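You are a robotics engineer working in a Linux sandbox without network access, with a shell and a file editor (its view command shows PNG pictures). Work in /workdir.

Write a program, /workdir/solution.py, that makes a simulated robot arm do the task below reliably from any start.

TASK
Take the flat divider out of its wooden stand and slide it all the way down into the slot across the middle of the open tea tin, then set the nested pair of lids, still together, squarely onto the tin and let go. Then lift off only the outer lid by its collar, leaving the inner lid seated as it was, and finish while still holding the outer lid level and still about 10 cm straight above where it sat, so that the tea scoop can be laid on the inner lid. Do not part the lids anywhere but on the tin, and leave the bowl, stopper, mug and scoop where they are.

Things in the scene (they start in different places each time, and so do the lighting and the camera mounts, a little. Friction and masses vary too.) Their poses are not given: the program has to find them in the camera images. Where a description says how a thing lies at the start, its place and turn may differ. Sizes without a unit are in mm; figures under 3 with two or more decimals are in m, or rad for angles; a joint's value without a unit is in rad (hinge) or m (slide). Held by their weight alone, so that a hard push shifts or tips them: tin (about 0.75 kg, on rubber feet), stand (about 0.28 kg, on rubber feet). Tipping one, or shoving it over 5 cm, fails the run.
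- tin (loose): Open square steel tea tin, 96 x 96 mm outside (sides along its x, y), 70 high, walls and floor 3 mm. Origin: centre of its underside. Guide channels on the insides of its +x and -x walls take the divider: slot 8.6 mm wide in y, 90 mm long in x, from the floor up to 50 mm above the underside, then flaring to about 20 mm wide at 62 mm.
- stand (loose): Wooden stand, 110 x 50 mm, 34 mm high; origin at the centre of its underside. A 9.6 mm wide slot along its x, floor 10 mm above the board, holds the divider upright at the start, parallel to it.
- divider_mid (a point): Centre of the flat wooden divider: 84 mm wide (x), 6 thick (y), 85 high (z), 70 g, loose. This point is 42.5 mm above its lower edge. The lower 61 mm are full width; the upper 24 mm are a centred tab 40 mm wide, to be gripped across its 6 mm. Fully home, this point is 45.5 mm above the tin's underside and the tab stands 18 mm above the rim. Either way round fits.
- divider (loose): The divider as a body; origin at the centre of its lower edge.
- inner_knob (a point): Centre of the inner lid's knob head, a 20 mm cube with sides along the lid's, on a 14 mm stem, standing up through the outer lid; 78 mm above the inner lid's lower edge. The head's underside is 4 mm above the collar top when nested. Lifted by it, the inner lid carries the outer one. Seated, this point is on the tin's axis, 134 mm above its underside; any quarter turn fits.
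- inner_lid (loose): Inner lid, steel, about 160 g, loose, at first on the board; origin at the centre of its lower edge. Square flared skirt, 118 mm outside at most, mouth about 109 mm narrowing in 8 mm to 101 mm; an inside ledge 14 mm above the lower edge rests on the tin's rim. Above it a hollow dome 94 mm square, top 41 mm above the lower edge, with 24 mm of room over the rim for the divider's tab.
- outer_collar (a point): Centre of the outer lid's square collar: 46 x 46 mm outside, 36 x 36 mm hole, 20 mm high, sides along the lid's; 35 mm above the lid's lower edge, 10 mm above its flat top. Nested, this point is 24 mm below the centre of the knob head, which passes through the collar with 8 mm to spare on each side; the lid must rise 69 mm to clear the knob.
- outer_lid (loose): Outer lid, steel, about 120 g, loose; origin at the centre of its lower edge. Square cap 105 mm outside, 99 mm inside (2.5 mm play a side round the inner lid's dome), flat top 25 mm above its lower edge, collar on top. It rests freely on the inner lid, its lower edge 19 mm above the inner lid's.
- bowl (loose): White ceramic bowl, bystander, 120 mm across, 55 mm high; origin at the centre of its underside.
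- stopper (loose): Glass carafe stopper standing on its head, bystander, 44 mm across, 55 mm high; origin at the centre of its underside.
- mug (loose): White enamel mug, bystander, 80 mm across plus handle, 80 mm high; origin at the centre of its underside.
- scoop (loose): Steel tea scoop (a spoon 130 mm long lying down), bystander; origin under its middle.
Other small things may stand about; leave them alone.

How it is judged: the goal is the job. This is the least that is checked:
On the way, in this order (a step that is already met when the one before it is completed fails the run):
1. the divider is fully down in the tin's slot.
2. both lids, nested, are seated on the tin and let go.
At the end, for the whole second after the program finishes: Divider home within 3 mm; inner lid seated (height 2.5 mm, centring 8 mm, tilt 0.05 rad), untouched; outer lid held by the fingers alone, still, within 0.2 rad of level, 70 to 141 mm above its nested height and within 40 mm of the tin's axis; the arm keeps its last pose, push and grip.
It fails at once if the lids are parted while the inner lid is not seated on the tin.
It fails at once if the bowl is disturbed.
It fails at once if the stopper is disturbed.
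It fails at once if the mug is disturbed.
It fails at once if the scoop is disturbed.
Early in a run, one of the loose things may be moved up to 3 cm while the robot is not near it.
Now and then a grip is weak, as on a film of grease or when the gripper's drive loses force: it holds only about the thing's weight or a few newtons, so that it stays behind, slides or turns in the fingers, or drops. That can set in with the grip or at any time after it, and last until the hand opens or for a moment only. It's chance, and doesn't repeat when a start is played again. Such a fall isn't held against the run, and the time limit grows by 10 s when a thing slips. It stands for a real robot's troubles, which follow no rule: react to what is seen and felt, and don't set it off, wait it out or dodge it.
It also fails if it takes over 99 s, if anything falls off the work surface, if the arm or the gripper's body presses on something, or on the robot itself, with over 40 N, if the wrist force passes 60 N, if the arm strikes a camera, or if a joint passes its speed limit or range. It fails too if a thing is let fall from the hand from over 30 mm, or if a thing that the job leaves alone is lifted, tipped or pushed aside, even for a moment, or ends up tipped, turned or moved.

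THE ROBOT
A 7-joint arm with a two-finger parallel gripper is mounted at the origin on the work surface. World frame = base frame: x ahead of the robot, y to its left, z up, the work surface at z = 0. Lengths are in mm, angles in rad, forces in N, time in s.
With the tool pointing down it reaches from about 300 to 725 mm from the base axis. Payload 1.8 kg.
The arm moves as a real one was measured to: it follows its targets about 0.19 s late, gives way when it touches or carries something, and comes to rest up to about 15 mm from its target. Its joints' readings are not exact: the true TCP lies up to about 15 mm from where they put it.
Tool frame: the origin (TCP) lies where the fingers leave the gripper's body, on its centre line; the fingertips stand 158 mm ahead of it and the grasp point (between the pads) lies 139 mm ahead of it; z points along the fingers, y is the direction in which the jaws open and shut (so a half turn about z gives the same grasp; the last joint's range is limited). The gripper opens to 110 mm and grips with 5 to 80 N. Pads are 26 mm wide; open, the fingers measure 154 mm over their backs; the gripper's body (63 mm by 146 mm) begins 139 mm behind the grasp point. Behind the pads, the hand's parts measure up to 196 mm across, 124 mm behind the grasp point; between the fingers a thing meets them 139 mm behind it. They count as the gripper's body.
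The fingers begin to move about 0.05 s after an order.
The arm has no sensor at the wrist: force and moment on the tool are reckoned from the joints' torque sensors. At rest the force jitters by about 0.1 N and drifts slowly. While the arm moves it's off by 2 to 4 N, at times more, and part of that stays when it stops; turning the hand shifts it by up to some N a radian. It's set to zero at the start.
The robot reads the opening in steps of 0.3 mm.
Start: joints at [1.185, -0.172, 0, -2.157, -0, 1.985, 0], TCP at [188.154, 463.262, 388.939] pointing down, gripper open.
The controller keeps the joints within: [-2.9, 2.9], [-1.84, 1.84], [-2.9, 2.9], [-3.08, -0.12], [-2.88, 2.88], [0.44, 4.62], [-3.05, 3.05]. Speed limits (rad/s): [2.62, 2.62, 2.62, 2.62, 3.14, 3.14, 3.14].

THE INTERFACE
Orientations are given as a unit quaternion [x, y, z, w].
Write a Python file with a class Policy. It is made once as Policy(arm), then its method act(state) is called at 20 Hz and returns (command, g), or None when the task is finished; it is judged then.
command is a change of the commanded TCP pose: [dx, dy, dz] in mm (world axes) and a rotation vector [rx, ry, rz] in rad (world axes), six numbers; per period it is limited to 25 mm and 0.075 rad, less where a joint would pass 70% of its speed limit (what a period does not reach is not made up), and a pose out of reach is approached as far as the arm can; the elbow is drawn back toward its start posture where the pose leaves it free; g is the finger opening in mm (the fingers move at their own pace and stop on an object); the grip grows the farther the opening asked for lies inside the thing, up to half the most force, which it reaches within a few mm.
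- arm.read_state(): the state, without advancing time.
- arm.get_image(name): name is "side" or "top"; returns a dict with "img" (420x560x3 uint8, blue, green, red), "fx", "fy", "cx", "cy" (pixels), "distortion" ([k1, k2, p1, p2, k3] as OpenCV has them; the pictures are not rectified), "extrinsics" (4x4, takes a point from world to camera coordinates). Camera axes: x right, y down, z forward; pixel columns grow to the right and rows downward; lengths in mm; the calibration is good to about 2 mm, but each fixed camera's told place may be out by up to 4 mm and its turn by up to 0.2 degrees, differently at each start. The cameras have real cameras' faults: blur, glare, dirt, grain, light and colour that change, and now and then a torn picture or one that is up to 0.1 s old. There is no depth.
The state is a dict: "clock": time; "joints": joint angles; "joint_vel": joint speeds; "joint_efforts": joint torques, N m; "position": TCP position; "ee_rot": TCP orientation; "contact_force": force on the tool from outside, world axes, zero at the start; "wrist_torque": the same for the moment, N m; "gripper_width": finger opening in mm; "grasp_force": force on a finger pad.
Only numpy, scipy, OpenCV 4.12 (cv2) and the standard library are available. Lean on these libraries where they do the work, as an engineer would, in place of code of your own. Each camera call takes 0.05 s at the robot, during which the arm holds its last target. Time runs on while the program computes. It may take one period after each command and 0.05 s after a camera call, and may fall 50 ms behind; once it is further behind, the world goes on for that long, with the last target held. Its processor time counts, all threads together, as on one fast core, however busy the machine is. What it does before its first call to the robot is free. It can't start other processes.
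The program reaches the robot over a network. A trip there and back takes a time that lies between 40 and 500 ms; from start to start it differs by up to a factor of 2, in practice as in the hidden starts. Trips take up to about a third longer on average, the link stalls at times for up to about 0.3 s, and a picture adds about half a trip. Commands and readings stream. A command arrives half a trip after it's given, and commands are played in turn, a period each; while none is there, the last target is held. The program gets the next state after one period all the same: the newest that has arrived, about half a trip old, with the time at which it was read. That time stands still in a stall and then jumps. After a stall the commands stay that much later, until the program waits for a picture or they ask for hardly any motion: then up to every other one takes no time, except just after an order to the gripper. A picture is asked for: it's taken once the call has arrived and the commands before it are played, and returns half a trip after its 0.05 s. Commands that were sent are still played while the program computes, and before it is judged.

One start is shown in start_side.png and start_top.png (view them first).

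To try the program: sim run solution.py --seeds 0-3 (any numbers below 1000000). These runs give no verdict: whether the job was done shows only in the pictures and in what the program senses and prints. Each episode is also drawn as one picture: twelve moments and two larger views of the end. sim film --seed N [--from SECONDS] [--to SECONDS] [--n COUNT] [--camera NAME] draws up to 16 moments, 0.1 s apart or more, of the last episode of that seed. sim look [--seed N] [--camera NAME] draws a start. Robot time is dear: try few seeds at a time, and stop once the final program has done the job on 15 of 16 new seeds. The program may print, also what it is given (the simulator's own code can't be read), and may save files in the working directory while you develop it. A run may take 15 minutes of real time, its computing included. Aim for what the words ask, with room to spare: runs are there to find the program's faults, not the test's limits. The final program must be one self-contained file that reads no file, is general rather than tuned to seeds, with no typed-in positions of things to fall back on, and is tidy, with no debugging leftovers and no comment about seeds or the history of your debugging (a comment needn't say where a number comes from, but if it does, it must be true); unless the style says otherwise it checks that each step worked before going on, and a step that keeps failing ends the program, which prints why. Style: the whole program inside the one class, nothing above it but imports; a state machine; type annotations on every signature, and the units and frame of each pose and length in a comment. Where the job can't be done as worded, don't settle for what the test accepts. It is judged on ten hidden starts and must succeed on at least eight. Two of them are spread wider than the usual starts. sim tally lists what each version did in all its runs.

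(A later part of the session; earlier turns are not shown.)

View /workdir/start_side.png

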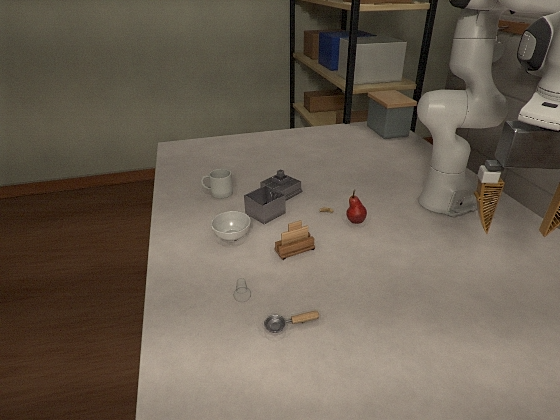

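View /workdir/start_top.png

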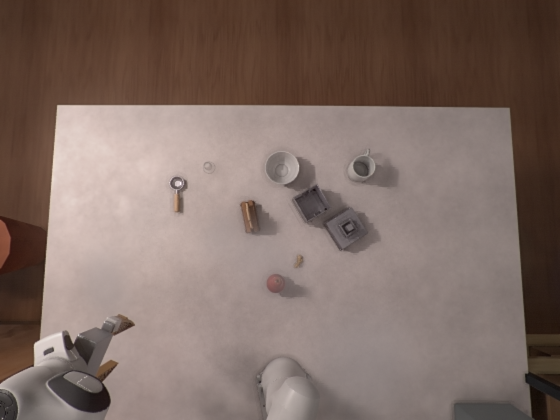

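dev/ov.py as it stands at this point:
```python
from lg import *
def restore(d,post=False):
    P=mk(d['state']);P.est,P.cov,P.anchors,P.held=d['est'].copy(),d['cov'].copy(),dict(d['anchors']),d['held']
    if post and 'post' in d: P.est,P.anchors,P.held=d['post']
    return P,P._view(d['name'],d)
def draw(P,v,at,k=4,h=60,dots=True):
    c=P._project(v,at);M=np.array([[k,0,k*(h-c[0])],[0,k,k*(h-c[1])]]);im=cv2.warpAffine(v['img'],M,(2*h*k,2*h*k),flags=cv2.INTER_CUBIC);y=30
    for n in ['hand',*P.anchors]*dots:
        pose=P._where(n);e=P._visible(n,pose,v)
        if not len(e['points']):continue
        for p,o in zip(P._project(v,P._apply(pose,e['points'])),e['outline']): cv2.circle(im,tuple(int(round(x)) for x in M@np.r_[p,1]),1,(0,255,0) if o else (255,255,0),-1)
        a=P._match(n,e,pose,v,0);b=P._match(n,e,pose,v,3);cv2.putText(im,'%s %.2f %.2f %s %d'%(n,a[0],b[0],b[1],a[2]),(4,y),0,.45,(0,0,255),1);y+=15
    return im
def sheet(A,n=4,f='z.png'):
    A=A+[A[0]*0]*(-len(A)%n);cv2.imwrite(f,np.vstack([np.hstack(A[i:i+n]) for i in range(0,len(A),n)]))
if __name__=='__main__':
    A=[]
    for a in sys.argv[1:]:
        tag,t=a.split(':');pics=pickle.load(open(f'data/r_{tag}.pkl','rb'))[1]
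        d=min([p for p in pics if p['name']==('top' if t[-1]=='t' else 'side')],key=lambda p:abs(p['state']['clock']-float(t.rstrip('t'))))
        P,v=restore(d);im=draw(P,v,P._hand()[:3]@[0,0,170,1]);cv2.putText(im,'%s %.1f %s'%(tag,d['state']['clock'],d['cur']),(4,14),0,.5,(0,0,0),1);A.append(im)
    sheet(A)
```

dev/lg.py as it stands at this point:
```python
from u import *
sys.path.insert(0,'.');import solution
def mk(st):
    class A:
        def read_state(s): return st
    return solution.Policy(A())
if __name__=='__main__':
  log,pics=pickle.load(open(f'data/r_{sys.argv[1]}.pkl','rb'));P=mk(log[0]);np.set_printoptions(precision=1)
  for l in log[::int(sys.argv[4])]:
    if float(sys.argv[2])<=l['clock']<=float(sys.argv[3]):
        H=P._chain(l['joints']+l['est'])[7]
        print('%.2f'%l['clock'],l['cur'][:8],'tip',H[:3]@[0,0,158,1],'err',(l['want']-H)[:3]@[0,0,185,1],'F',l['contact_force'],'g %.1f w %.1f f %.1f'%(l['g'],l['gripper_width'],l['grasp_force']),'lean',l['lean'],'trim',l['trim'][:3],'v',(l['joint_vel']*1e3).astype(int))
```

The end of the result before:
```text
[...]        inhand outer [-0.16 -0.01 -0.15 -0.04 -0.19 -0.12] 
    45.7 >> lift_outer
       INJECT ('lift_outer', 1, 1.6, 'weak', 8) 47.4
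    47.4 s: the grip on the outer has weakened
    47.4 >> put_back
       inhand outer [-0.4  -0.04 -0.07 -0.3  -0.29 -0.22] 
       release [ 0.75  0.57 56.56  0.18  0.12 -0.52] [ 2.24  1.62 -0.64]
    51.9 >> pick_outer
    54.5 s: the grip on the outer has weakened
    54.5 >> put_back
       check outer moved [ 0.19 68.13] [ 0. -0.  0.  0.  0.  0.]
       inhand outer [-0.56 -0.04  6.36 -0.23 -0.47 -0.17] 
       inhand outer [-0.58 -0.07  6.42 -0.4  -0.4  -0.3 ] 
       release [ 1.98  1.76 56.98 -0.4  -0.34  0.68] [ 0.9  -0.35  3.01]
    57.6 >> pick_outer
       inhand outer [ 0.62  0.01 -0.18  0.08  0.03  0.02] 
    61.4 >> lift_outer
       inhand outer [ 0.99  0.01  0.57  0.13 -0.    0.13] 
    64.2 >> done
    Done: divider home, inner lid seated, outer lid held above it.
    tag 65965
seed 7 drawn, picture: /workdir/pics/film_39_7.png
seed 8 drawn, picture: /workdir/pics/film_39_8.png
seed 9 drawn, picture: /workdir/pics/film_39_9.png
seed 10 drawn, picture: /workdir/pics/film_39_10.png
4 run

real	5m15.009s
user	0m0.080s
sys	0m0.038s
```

```bash
cd /workdir; for x in "46983 47 50" "46983 52.5 55" "46983 57.5 61" "88513 36.5 38.5" "88513 57 59" "50343 73 77"; do python3 dev/lg.py $x 3 | sed 's/lean.*//'; echo; done; python3 dev/ov.py 46983:46 46983:51 46983:56 46983:61 50343:63 50343:71 50343:76 50343:84 88513:15 88513:35 46983:24.5 46983:92.8; cat > dev/est.py <<'E'
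from ov import *
for d in pickle.load(open(f'data/r_{sys.argv[1]}.pkl','rb'))[1]:
    if 'post' in d:
        P,v=restore(d,True);s=d['state'];q=np.array([0,.3,0,-2.1,0,2.4,0]);print('%.1f'%s['clock'],d['cur'],(P._chain(q+P.est[:7])[7]-P._chain(q)[7])[:3]@[0,0,158,1],P._local_pose(P.held)[:3,3] if P.held else '',P._where('tin')[:3,3],P.est[7:13]*[1,1,1,1e3,1e3,1e3])
E
python3 dev/est.py 46983;python3 dev/est.py 50343
```

View /workdir/z.png

```text
47.10 pick_lid tip [587.7   3.  118.3] err [ 2.  -0.1 -9.6] F [-3.6 -2.7 -0.8] g 50.0 w 50.0 f 0.0 
47.26 pick_lid tip [587.7   3.2 118.3] err [  2.1  -0.3 -20. ] F [-3.6 -2.7 -0.8] g 50.0 w 50.0 f 0.0 
47.41 pick_lid tip [588.1   3.2 116.1] err [  1.6  -0.3 -29.6] F [-3.3 -2.3  0.5] g 50.0 w 50.0 f 0.0 
47.56 pick_lid tip [588.3   2.7 109.1] err [  1.5   0.2 -33.1] F [-3.1 -2.7  1.3] g 50.0 w 50.0 f 0.0 
47.71 pick_lid tip [588.2   2.3  97.8] err [  1.5   0.6 -28.8] F [-4.1 -2.1  0.8] g 50.0 w 50.0 f 0.0 
47.87 pick_lid tip [588.2   2.   84.5] err [  1.6   0.9 -17.1] F [-3.8 -2.3 -0.2] g 50.0 w 50.0 f 0.0 
48.01 pick_lid tip [588.2   1.9  74.2] err [ 1.6  1.  -6.8] F [-3.1 -2.6 -0.4] g 50.0 w 50.0 f 0.0 
48.16 pick_lid tip [588.3   1.9  67.4] err [1.5 1.  0.1] F [-2.8 -2.1  0.1] g 50.0 w 50.0 f 0.0 
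48.31 pick_lid tip [588.8   1.9  66.2] err [1.  1.  1.3] F [-3.1 -2.3  0.5] g 50.0 w 50.0 f 0.0 
48.46 pick_lid tip [589.1   2.   66.2] err [0.7 0.9 1.3] F [-3.5 -2.5  0.3] g 46.0 w 50.0 f 0.1 
48.60 pick_lid tip [589.3   2.1  66.2] err [0.4 0.7 1.2] F [-3.4 -2.3  0.2] g 33.7 w 50.0 f 0.1 
48.76 pick_lid tip [589.9   2.6  66.4] err [-0.2  0.2  1.1] F [-3.8 -2.7 -0.2] g 21.4 w 46.5 f 0.0 
48.92 pick_lid tip [590.4   3.3  66.5] err [-0.8 -0.5  1. ] F [-3.8 -3.2 -0.6] g 9.1 w 34.0 f 0.0 
49.07 pick_lid tip [590.9   4.2  66.6] err [-1.2 -1.4  0.9] F [-3.5 -2.7 -0.8] g 5.0 w 21.8 f 0.1 
49.21 pick_lid tip [590.9   4.4  66.6] err [-1.2 -1.6  0.9] F [-3.8 -3.5 -0.6] g 5.0 w 16.6 f 40.0 
49.37 pick_lid tip [590.9   4.5  66.6] err [-1.2 -1.7  0.9] F [-3.8 -3.3 -0.7] g 5.0 w 19.6 f 3.5 
49.51 pick_lid tip [590.9   4.5  66.6] err [-1.2 -1.7  0.9] F [-3.8 -3.4 -0.6] g 5.0 w 19.6 f 3.3 
49.66 pick_lid tip [590.9   4.5  66.5] err [-1.2 -1.7  0.9] F [-3.8 -3.4 -0.5] g 32.6 w 19.6 f 3.3 
49.81 pick_lid tip [590.9   4.5  66.5] err [-1.2 -1.8  0.9] F [-3.9 -3.4 -0.5] g 45.7 w 19.6 f 3.3 
49.96 pick_lid tip [590.9   4.6  66.5] err [-1.2 -1.9  4.1] F [-3.7 -3.1 -0.6] g 50.0 w 30.2 f 0.2 

52.63 pick_lid tip [588.5   1.8  96.5] err [  0.8   0.2 -27.5] F [-3.  -2.3  0.4] g 50.0 w 50.0 f 0.0 
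52.78 pick_lid tip [588.3   1.4  84.4] err [  1.1   0.6 -16.9] F [-3.3 -2.1  0.1] g 50.0 w 50.0 f 0.0 
52.93 pick_lid tip [588.1   1.   73.7] err [ 1.3  1.  -6.2] F [-3.2 -1.9 -1. ] g 50.0 w 50.0 f 0.0 
53.08 pick_lid tip [588.1   1.   66.7] err [1.3 1.  0.8] F [-3.9 -2.7  0.8] g 50.0 w 50.0 f 1.0 
53.23 pick_lid tip [588.9   1.6  66.1] err [0.5 0.4 1.4] F [-4.1 -2.8  1.1] g 46.0 w 50.0 f 1.2 
53.38 pick_lid tip [589.    1.6  66.1] err [0.4 0.4 1.4] F [-4.1 -3.1  0.8] g 33.7 w 50.0 f 1.3 
53.54 pick_lid tip [589.2   1.8  66.2] err [0.2 0.2 1.3] F [-3.6 -2.1  0.3] g 21.4 w 46.5 f 1.6 
53.68 pick_lid tip [590.    2.5  66.9] err [-0.7 -0.5  0.6] F [-4.2 -3.3  0.2] g 9.1 w 35.9 f 0.9 
53.83 pick_lid tip [590.1   2.   66.9] err [-0.8  0.   0.6] F [-3.  -2.6 -1.8] g 5.0 w 23.7 f 0.0 
53.98 pick_lid tip [590.1   2.1  66.8] err [-0.8 -0.1  0.7] F [-3.9 -2.6 -1.4] g 5.0 w 16.6 f 40.0 
54.13 pick_lid tip [590.1   2.1  66.8] err [-0.8 -0.1  0.7] F [-3.7 -2.6 -1.7] g 5.0 w 19.3 f 6.6 
54.28 pick_lid tip [590.1   2.1  66.8] err [-0.8 -0.1  0.7] F [-3.7 -2.6 -1.6] g 5.0 w 19.3 f 5.7 
54.42 pick_lid tip [590.1   2.1  66.8] err [-0.8 -0.1  0.7] F [-3.8 -2.6 -1.7] g 32.5 w 19.3 f 5.7 
54.59 pick_lid tip [590.1   2.1  66.8] err [-0.8 -0.1  0.7] F [-3.7 -2.6 -1.8] g 45.6 w 19.9 f 1.5 
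54.72 pick_lid tip [590.    2.1  66.7] err [-0.7 -0.1  4. ] F [-3.5 -2.3 -1.8] g 50.0 w 29.1 f 0.3 
54.88 pick_lid tip [590.4   2.3  66.9] err [-1.1 -0.2 17.2] F [-3.6 -2.5 -0.4] g 50.0 w 43.2 f 0.7 

57.57 pick_lid tip [587.6   1.2  85.7] err [  1.8   0.8 -18.2] F [-4.  -2.5  0.3] g 50.0 w 50.0 f 0.0 
57.58 pick_lid tip [587.6   1.2  85. ] err [  1.8   0.8 -17.5] F [-4.  -2.5  0.1] g 50.0 w 50.0 f 0.0 
57.86 pick_lid tip [587.6   1.2  67.5] err [1.9 0.8 0. ] F [-4. -2. -0.] g 50.0 w 50.0 f 0.0 
58.01 pick_lid tip [587.9   1.3  65.5] err [1.6 0.7 1.9] F [-3.4 -1.9  0.4] g 50.0 w 50.0 f 0.0 
58.17 pick_lid tip [588.2   1.4  65.6] err [1.2 0.6 1.9] F [-3.6 -2.1  0.4] g 50.0 w 50.0 f 0.0 
58.32 pick_lid tip [588.2   1.4  65.6] err [1.2 0.6 1.8] F [-3.8 -2.   0.4] g 50.0 w 50.0 f 0.0 
58.47 pick_lid tip [588.2   1.5  65.6] err [1.2 0.5 1.8] F [-3.8 -2.   0.2] g 50.0 w 50.0 f 0.0 
58.62 pick_lid tip [588.4   1.7  65.8] err [1.  0.3 1.7] F [-3.9 -1.9  0. ] g 50.0 w 50.0 f 0.0 
58.76 pick_lid tip [589.8   1.8  66.8] err [-0.4  0.2  0.6] F [-4.  -1.9 -0.4] g 46.0 w 50.0 f 0.0 
58.92 pick_lid tip [590.9   1.9  67.8] err [-1.5  0.1 -0.4] F [-4.3 -1.7 -1.2] g 33.7 w 50.0 f 0.0 
59.07 pick_lid tip [590.    2.1  68.7] err [-0.6 -0.1 -1.2] F [-4.  -2.  -1.4] g 21.4 w 50.0 f 0.0 
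59.22 pick_lid tip [590.    2.2  69.4] err [-0.5 -0.2 -1.9] F [-3.6 -1.9 -2.1] g 9.1 w 43.0 f 0.0 
59.37 pick_lid tip [590.    2.2  69.6] err [-0.5 -0.2 -2.1] F [-3.8 -1.9 -2.1] g 5.0 w 31.0 f 0.0 
59.52 pick_lid tip [589.9   2.2  69.5] err [-0.4 -0.2 -2. ] F [-3.9 -1.7 -2. ] g 5.0 w 18.8 f 13.0 
59.67 pick_lid tip [590.    2.2  69.5] err [-0.4 -0.2 -2.1] F [-3.7 -1.8 -2. ] g 5.0 w 16.6 f 40.0 
59.83 pick_lid tip [590.    2.2  69.5] err [-0.4 -0.2 -2.1] F [-3.8 -1.9 -1.9] g 5.0 w 16.6 f 40.0 
59.97 pick_lid tip [590.    2.2  69.5] err [-0.  -0.   2.3] F [-3.8 -2.  -2. ] g 5.0 w 16.6 f 40.0 
60.11 pick_lid tip [590.    2.2  69.5] err [0.  0.  7.5] F [-3.8 -1.9 -1.9] g 5.0 w 16.6 f 40.0 
60.26 pick_lid tip [590.    2.2  69.6] err [-0.1 -0.  12.6] F [-3.7 -2.  -3.2] g 5.0 w 16.6 f 40.0 
60.42 pick_lid tip [590.2   2.5  71.3] err [-0.2 -0.3 13.3] F [-4.3 -2.3 -5.1] g 5.0 w 16.6 f 40.0 
60.57 pick_lid tip [591.2   2.7  74.7] err [-1.2 -0.5  9.9] F [-3.9 -1.4 -5.2] g 5.0 w 16.6 f 40.0 
60.73 pick_lid tip [591.8   2.8  80.2] err [-1.8 -0.6  4.3] F [-4.1 -1.8 -5.8] g 5.0 w 16.6 f 40.0 

36.61 pick_lid tip [ 521.2 -241.3  104.2] err [ -0.1  -0.8 -33.2] F [-1.4  6.3  0.9] g 50.0 w 50.0 f 0.0 
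36.76 pick_lid tip [ 520.2 -242.4   91.9] err [  0.8   0.3 -24.2] F [-0.7  5.9  1.8] g 50.0 w 50.0 f 0.0 
36.92 pick_lid tip [ 519.7 -242.8   79.1] err [  1.4   0.7 -11.5] F [-1.2  6.   2.6] g 50.0 w 50.0 f 0.0 
37.06 pick_lid tip [ 519.7 -242.7   70.5] err [ 1.5  0.6 -2.9] F [-1.5  6.   1.3] g 50.0 w 50.0 f 0.0 
37.21 pick_lid tip [ 520.  -242.4   66.3] err [1.1 0.3 1.3] F [-1.3  5.7  1.2] g 46.0 w 50.0 f 0.0 
37.37 pick_lid tip [ 520.9 -241.6   66.1] err [ 0.2 -0.5  1.5] F [-1.9  5.5  0.7] g 33.7 w 50.0 f 0.0 
37.51 pick_lid tip [ 521.5 -241.1   66.2] err [-0.4 -1.   1.5] F [-1.9  4.9  0.4] g 21.4 w 48.1 f 0.0 
37.67 pick_lid tip [ 521.7 -241.1   66.1] err [-0.6 -1.   1.5] F [-2.   5.   0.2] g 9.1 w 36.4 f 0.0 
37.82 pick_lid tip [ 521.7 -241.3   66.1] err [-0.6 -0.8  1.5] F [-2.2  5.2  0.2] g 5.0 w 23.9 f 0.0 
37.97 pick_lid tip [ 521.7 -241.4   66.1] err [-0.6 -0.7  1.6] F [-2.4  5.3  0.9] g 5.0 w 17.7 f 40.0 
38.12 pick_lid tip [ 521.7 -241.3   66. ] err [-0.6 -0.8  1.6] F [-2.3  5.3  0.5] g 5.0 w 19.6 f 4.1 
38.26 pick_lid tip [ 521.7 -241.3   66. ] err [-0.6 -0.8  1.6] F [-2.3  5.3  0.4] g 5.0 w 19.6 f 3.4 
38.42 pick_lid tip [ 521.7 -241.3   66. ] err [-0.7 -0.7  1.7] F [-2.2  5.4  0.5] g 32.6 w 19.6 f 3.4 

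57.01 pick_lid tip [495.   32.3 123.9] err [0.2 0.3 1.7] F [-1.3  3.9  0.6] g 50.0 w 50.0 f 0.0 
57.17 pick_lid tip [495.3  32.4 124. ] err [-0.1  0.1  1.7] F [-1.5  3.7  0.3] g 50.0 w 50.0 f 0.0 
57.31 pick_lid tip [495.6  32.5 124.1] err [-0.5  0.   1.6] F [-1.4  3.9 -0.1] g 50.0 w 50.0 f 0.0 
57.46 pick_lid tip [496.1  32.6 124.6] err [-1.  -0.1  1. ] F [-1.4  3.6 -0.7] g 50.0 w 50.0 f 0.0 
57.61 pick_lid tip [496.3  32.6 126.2] err [-1.2 -0.1 -0.5] F [-1.4  3.6 -1.2] g 37.8 w 50.0 f 0.0 
57.76 pick_lid tip [496.2  32.6 127.1] err [-1.2 -0.1 -1.5] F [-1.5  3.5 -1.3] g 25.5 w 50.0 f 0.0 
57.91 pick_lid tip [496.1  32.6 127.4] err [-1.1 -0.1 -1.7] F [-1.5  3.3 -1.8] g 13.2 w 40.8 f 0.0 
58.07 pick_lid tip [496.   32.6 127.3] err [-1.  -0.1 -1.7] F [-1.4  3.5 -1.6] g 5.0 w 28.3 f 0.0 
58.22 pick_lid tip [496.   31.9 127.3] err [-1.   0.6 -1.7] F [-0.8  4.3 -2.4] g 5.0 w 16.6 f 40.1 
58.36 pick_lid tip [496.   32.  127.3] err [-1.   0.5 -1.7] F [-1.   3.3 -1.8] g 5.0 w 18.0 f 16.4 
58.52 pick_lid tip [496.   32.  127.3] err [-1.   0.5 -1.7] F [-1.2  3.6 -1.8] g 5.0 w 19.6 f 4.3 
58.66 pick_lid tip [496.   32.  127.3] err [-1.   0.5 -1.7] F [-1.1  3.6 -1.9] g 28.3 w 19.6 f 4.3 
58.81 pick_lid tip [496.   32.  127.3] err [-1.   0.5 -1.7] F [-1.1  3.5 -2. ] g 41.3 w 19.6 f 4.3 
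58.97 pick_lid tip [496.   32.1 127.3] err [-1.   0.4 -0.8] F [-1.1  3.9 -1.8] g 50.0 w 25.8 f 0.0 

73.03 lift_out tip [608.7 107.  194.5] err [-0.4  0.3 10.6] F [-1.2 -2.4 -2.7] g 31.0 w 43.2 f 40.0 
73.17 lift_out tip [608.5 107.  201. ] err [-0.2  0.4  4.1] F [-1.  -2.3 -2.7] g 31.0 w 43.2 f 40.0 
73.33 put_back tip [608.4 107.  204.6] err [-0.1  0.4  0.3] F [-1.4 -2.1 -2.8] g 31.0 w 43.2 f 5.0 
73.47 put_back tip [608.3 107.  205.4] err [-0.   0.3 -2.5] F [-1.6 -1.9 -3.1] g 31.0 w 43.2 f 40.0 
73.62 put_back tip [608.2 107.  205.3] err [ 0.1  0.4 -6.8] F [-1.6 -2.1 -2.9] g 31.0 w 43.2 f 40.0 
73.78 put_back tip [608.2 106.9 205.1] err [  0.1   0.4 -12.8] F [-1.5 -1.9 -2.6] g 31.0 w 43.2 f 40.0 
73.92 put_back tip [607.9 106.8 202.9] err [  0.4   0.6 -18.2] F [-1.4 -2.1 -1.6] g 31.0 w 43.2 f 40.0 
74.08 put_back tip [607.3 106.6 198.2] err [  1.    0.8 -22.2] F [-1.2 -1.5 -0.9] g 31.0 w 43.2 f 40.0 
74.22 put_back tip [607.3 106.6 191.9] err [  1.1   0.8 -25.5] F [-1.  -2.3 -0.3] g 31.0 w 43.2 f 40.0 
74.38 put_back tip [607.4 106.6 184.1] err [  1.    0.8 -27.7] F [-0.9 -2.7 -0.2] g 31.0 w 43.2 f 40.0 
74.53 put_back tip [607.5 106.7 175.2] err [  0.9   0.7 -28.8] F [-0.4 -2.7  0. ] g 31.0 w 43.2 f 40.0 
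74.67 put_back tip [607.7 106.7 165.6] err [  0.8   0.7 -28.9] F [-0.9 -2.8 -0.1] g 31.0 w 43.2 f 40.0 
74.83 put_back tip [607.8 106.8 155.6] err [  0.7   0.6 -28. ] F [-0.2 -3.   0.4] g 31.0 w 43.2 f 40.0 
74.98 put_back tip [607.9 106.8 145. ] err [  0.6   0.6 -25.5] F [-0.3 -3.3  0.4] g 31.0 w 43.2 f 40.0 
75.12 put_back tip [608.  106.8 136.4] err [  0.5   0.6 -23.6] F [ 0.4 -2.6  0.8] g 31.0 w 43.2 f 40.0 
75.27 put_back tip [608.  106.8 127.4] err [  0.5   0.5 -19.5] F [-0.1 -3.   0.6] g 31.0 w 43.2 f 40.0 
75.43 put_back tip [608.3 107.1 119. ] err [  0.2   0.2 -14.1] F [-0.8 -3.8  0.7] g 31.0 w 43.2 f 40.0 
75.58 put_back tip [608.2 107.2 112.6] err [ 0.4  0.2 -8.2] F [-0.7 -3.3  0.7] g 31.0 w 43.2 f 40.0 
75.72 put_back tip [608.2 107.2 107.4] err [ 0.3  0.2 -3. ] F [ 0.1 -3.5  1. ] g 31.0 w 43.2 f 40.0 
75.88 put_back tip [608.3 107.2 104.5] err [ 0.3  0.1 -0.1] F [-0.3 -3.3  1. ] g 31.0 w 43.2 f 40.0 
76.47 put_back tip [608.5 107.1 104.4] err [-0. -0. -0.] F [-0.3 -3.4  1.4] g 31.0 w 43.2 f 40.0 
76.63 put_back tip [608.5 107.1 104.4] err [-0.  0. -0.] F [-0.3 -3.5  1.5] g 46.4 w 43.2 f 40.0 
76.78 put_back tip [608.5 107.1 104.4] err [-0. -0. -0.] F [-0.3 -3.4  1.4] g 56.0 w 43.2 f 40.0 
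76.92 put_back tip [608.5 107.2 104.4] err [-0.  -0.1 -0. ] F [-0.3 -3.6  1.4] g 65.6 w 45.2 f 8.1 

0.6 survey [-3.83  2.36 -0.21]  [548.05 173.16   0.99] [ 0.45  1.28  4.23 -3.9  -0.57 -1.16]
3.3 calibrate [-5.87  6.47 -0.31]  [563.92 179.47   0.99] [-1.92  1.8   4.31 -5.15 -1.17 -1.81]
4.2 calibrate [-6.23  6.87  0.01]  [563.45 179.12   0.98] [-2.2   1.58  4.25 -5.25 -0.87 -1.76]
7.1 calibrate [-5.99  5.63 -0.27]  [564.61 178.75   0.97] [-1.59  1.33  4.67 -5.17 -1.68 -1.64]
9.7 pick_divider [-6.13  5.44 -0.66]  [565.08 178.54   0.97] [-1.48  1.8   4.44 -5.8  -2.01 -1.37]
13.7 put_back [-5.92  5.51 -0.54] [  0.27   0.03 211.66] [565.02 178.79   0.97] [-1.29  1.96  4.54 -5.7  -1.89 -1.52]
15.1 put_back [-5.85  5.54 -0.42]  [564.91 178.89   0.97] [-1.24  2.    4.64 -5.62 -1.81 -1.62]
16.8 pick_divider [-5.56  5.75 -0.14]  [564.84 178.99   0.96] [-1.3   2.07  4.79 -5.52 -1.91 -1.7 ]
21.1 pick_divider [-5.36  5.45 -0.15] [  0.48   0.06 211.83] [564.94 178.95   0.96] [-0.94  2.01  4.77 -5.59 -1.93 -2.01]
25.1 insert_divider [-5.73  5.46 -0.34] [  0.08   0.11 209.93] [564.87 179.14   0.96] [-0.86  2.11  5.05 -5.36 -1.9  -2.11]
29.4 recover [-5.71  5.37 -0.36]  [564.91 179.04   0.95] [-0.72  2.05  4.93 -5.46 -1.88 -2.23]
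32.0 pick_divider [-5.95  5.65 -0.55]  [564.94 179.15   0.95] [-0.54  2.03  5.   -5.35 -1.87 -2.36]
36.7 pick_divider [-5.91  5.46 -0.6 ] [ -1.43   0.02 211.74] [564.92 179.24   0.95] [-0.46  2.09  5.05 -5.3  -1.79 -2.38]
38.3 insert_divider [-5.98  5.2  -0.71] [ -1.96   0.05 211.43] [564.92 179.32   0.95] [-0.42  2.15  5.13 -5.25 -1.84 -2.41]
46.8 pick_lids [-6.35  5.17 -0.87]  [564.79 179.23   0.94] [-0.53  2.03  5.14 -5.18 -1.81 -2.39]
51.7 pick_lids [-6.    5.07 -0.57]  [564.75 179.2    0.93] [-0.64  1.87  5.23 -5.06 -1.93 -2.4 ]
56.5 pick_lids [-5.57  4.89 -0.22]  [564.7  179.16   0.93] [-0.75  1.71  5.29 -4.94 -2.03 -2.4 ]
61.1 pick_lids [-5.8   4.48 -0.5 ] [ -0.44   0.09 223.97] [564.77 179.31   0.92] [-0.61  1.8   5.31 -4.89 -2.04 -2.48]
64.7 put_back [-5.92  4.33 -0.57] [ -0.51   0.1  223.95] [564.78 179.35   0.92] [-0.59  1.79  5.36 -4.84 -2.09 -2.51]
66.0 put_back [-5.87  4.45 -0.63]  [564.84 179.64   0.92] [-0.76  2.1   5.4  -4.8  -2.17 -2.28]
67.8 pick_lids [-5.69  4.36 -0.54]  [564.81 179.65   0.91] [-0.87  2.04  5.45 -4.72 -2.27 -2.26]
72.3 pick_lids [-5.89  4.05 -0.78] [ -0.31   0.04 226.19] [564.82 179.65   0.9 ] [-0.76  2.02  5.46 -4.72 -2.25 -2.35]
75.5 seat_lids [-6.26  4.86 -1.07] [ -0.27   0.03 228.13] [564.86 179.75   0.91] [-0.48  2.02  5.65 -4.53 -2.13 -2.51]
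80.4 check_lids [-6.35  5.1  -1.15]  [564.79 180.05   0.91] [-0.73  2.37  5.67 -4.49 -2.05 -2.2 ]
83.9 pick_outer [-6.43  5.07 -1.23] [ -0.58   0.02 205.19] [564.79 180.1    0.9 ] [-0.69  2.38  5.69 -4.45 -2.04 -2.23]
86.1 recover [-6.4   5.22 -1.25]  [564.8 180.3   0.9] [-0.84  2.63  5.69 -4.45 -2.08 -2.06]
90.2 pick_outer [-6.42  5.16 -1.27] [  0.58   0.02 208.55] [564.82 180.32   0.9 ] [-0.8   2.61  5.7  -4.43 -2.1  -2.1 ]
92.8 lift_outer [-6.33  5.14 -1.18] [  0.81   0.01 208.79] [564.83 180.35   0.9 ] [-0.83  2.63  5.71 -4.43 -2.15 -2.08]
0.6 survey [-6.24  6.4  -0.24]  [617.9  120.07   0.99] [-1.91 -0.51 -0.28 -0.65 -0.47 -0.19]
3.3 calibrate [-7.64  8.11 -1.06]  [617.04 118.83   0.99] [-3.43 -0.18 -0.8  -2.14 -1.69 -0.25]
6.3 calibrate [-6.66  6.5  -1.44]  [605.15 111.57   0.99] [-2.02  0.51 -0.3  -2.11 -1.94  0.31]
7.2 calibrate [-6.53  6.1  -1.36]  [605.37 111.46   0.99] [-1.87  0.51 -0.21 -2.11 -1.85  0.46]
9.5 pick_divider [-6.97  6.08 -1.49]  [605.54 111.03   0.99] [-2.12  0.5  -0.18 -2.32 -2.04  0.83]
14.2 pick_divider [-6.44  5.78 -0.86] [ -1.74   0.02 212.42] [605.46 111.19   0.98] [-1.98  0.41  0.28 -1.81 -1.86  0.7 ]
17.2 put_back [-6.14  5.54 -0.49] [ -1.86   0.02 212.56] [605.46 111.21   0.98] [-1.93  0.4   0.6  -1.55 -1.85  0.68]
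18.6 put_back [-6.03  5.43 -0.3 ]  [605.43 111.3    0.98] [-2.05  0.45  0.78 -1.38 -1.86  0.77]
20.4 pick_divider [-5.75  5.46 -0.15]  [605.46 111.27   0.98] [-2.05  0.54  0.75 -1.47 -1.86  0.81]
25.0 pick_divider [-5.61  5.59 -0.03] [ -1.33  -0.03 212.77] [605.46 111.38   0.97] [-2.15  0.74  0.81 -1.46 -1.86  0.95]
28.5 insert_divider [-5.94  5.92 -0.3 ] [ -1.3   -0.   212.21] [605.4  111.41   0.98] [-2.16  0.5   1.   -1.15 -1.89  0.86]
36.7 pick_lids [-5.53  6.29 -0.04]  [605.54 111.41   0.97] [-2.15  0.64  0.83 -1.36 -1.95  0.97]
40.6 pick_lids [-5.43  6.28  0.01] [  0.46   0.08 224.38] [605.67 111.53   0.96] [-2.03  0.77  0.88 -1.35 -2.12  0.85]
45.0 recover [-5.48  6.29  0.01]  [605.6  111.53   0.96] [-2.09  0.71  0.84 -1.34 -2.07  0.87]
47.6 pick_lids [-5.28  6.69  0.18]  [605.69 111.53   0.96] [-2.01  0.82  0.8  -1.43 -2.06  0.92]
51.4 pick_lids [-5.14  6.58  0.34] [  0.09   0.01 224.13] [605.72 111.53   0.96] [-2.02  0.85  0.91 -1.39 -2.14  0.91]
54.7 seat_lids [-5.46  6.7  -0.09] [  0.1    0.05 222.66] [605.71 111.51   0.96] [-2.07  0.79  0.95 -1.32 -2.2   0.9 ]
59.5 check_lids [-5.5   6.99 -0.15]  [605.6  111.84   0.96] [-2.48  1.11  0.81 -1.33 -2.07  1.35]
63.6 pick_outer [-5.55  6.96 -0.19] [  0.75   0.02 207.74] [605.54 112.11   0.95] [-2.72  1.37  0.72 -1.32 -1.94  1.64]
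66.7 recover [-5.51  6.98 -0.29]  [605.45 112.17   0.95] [-2.91  1.36  0.7  -1.26 -1.95  1.74]
71.1 pick_outer [-5.6   6.7  -0.34] [ -0.39   0.02 204.32] [605.44 112.14   0.95] [-2.83  1.29  0.69 -1.23 -1.89  1.68]
76.3 put_back [-5.67  6.51 -0.38] [ -0.6    0.05 202.74] [605.45 112.16   0.95] [-2.77  1.34  0.68 -1.24 -1.84  1.66]
77.7 put_back [-5.81  6.54 -0.53]  [605.46 112.33   0.95] [-2.88  1.53  0.64 -1.24 -1.8   1.83]
81.5 pick_outer [-5.87  6.45 -0.55] [ -0.83  -0.01 206.58] [605.46 112.36   0.96] [-2.9   1.54  0.67 -1.19 -1.79  1.87]
84.2 lift_outer [-5.93  6.31 -0.75] [ -0.64  -0.   207.03] [605.48 112.38   0.96] [-2.98  1.64  0.68 -1.22 -1.88  1.93]
```

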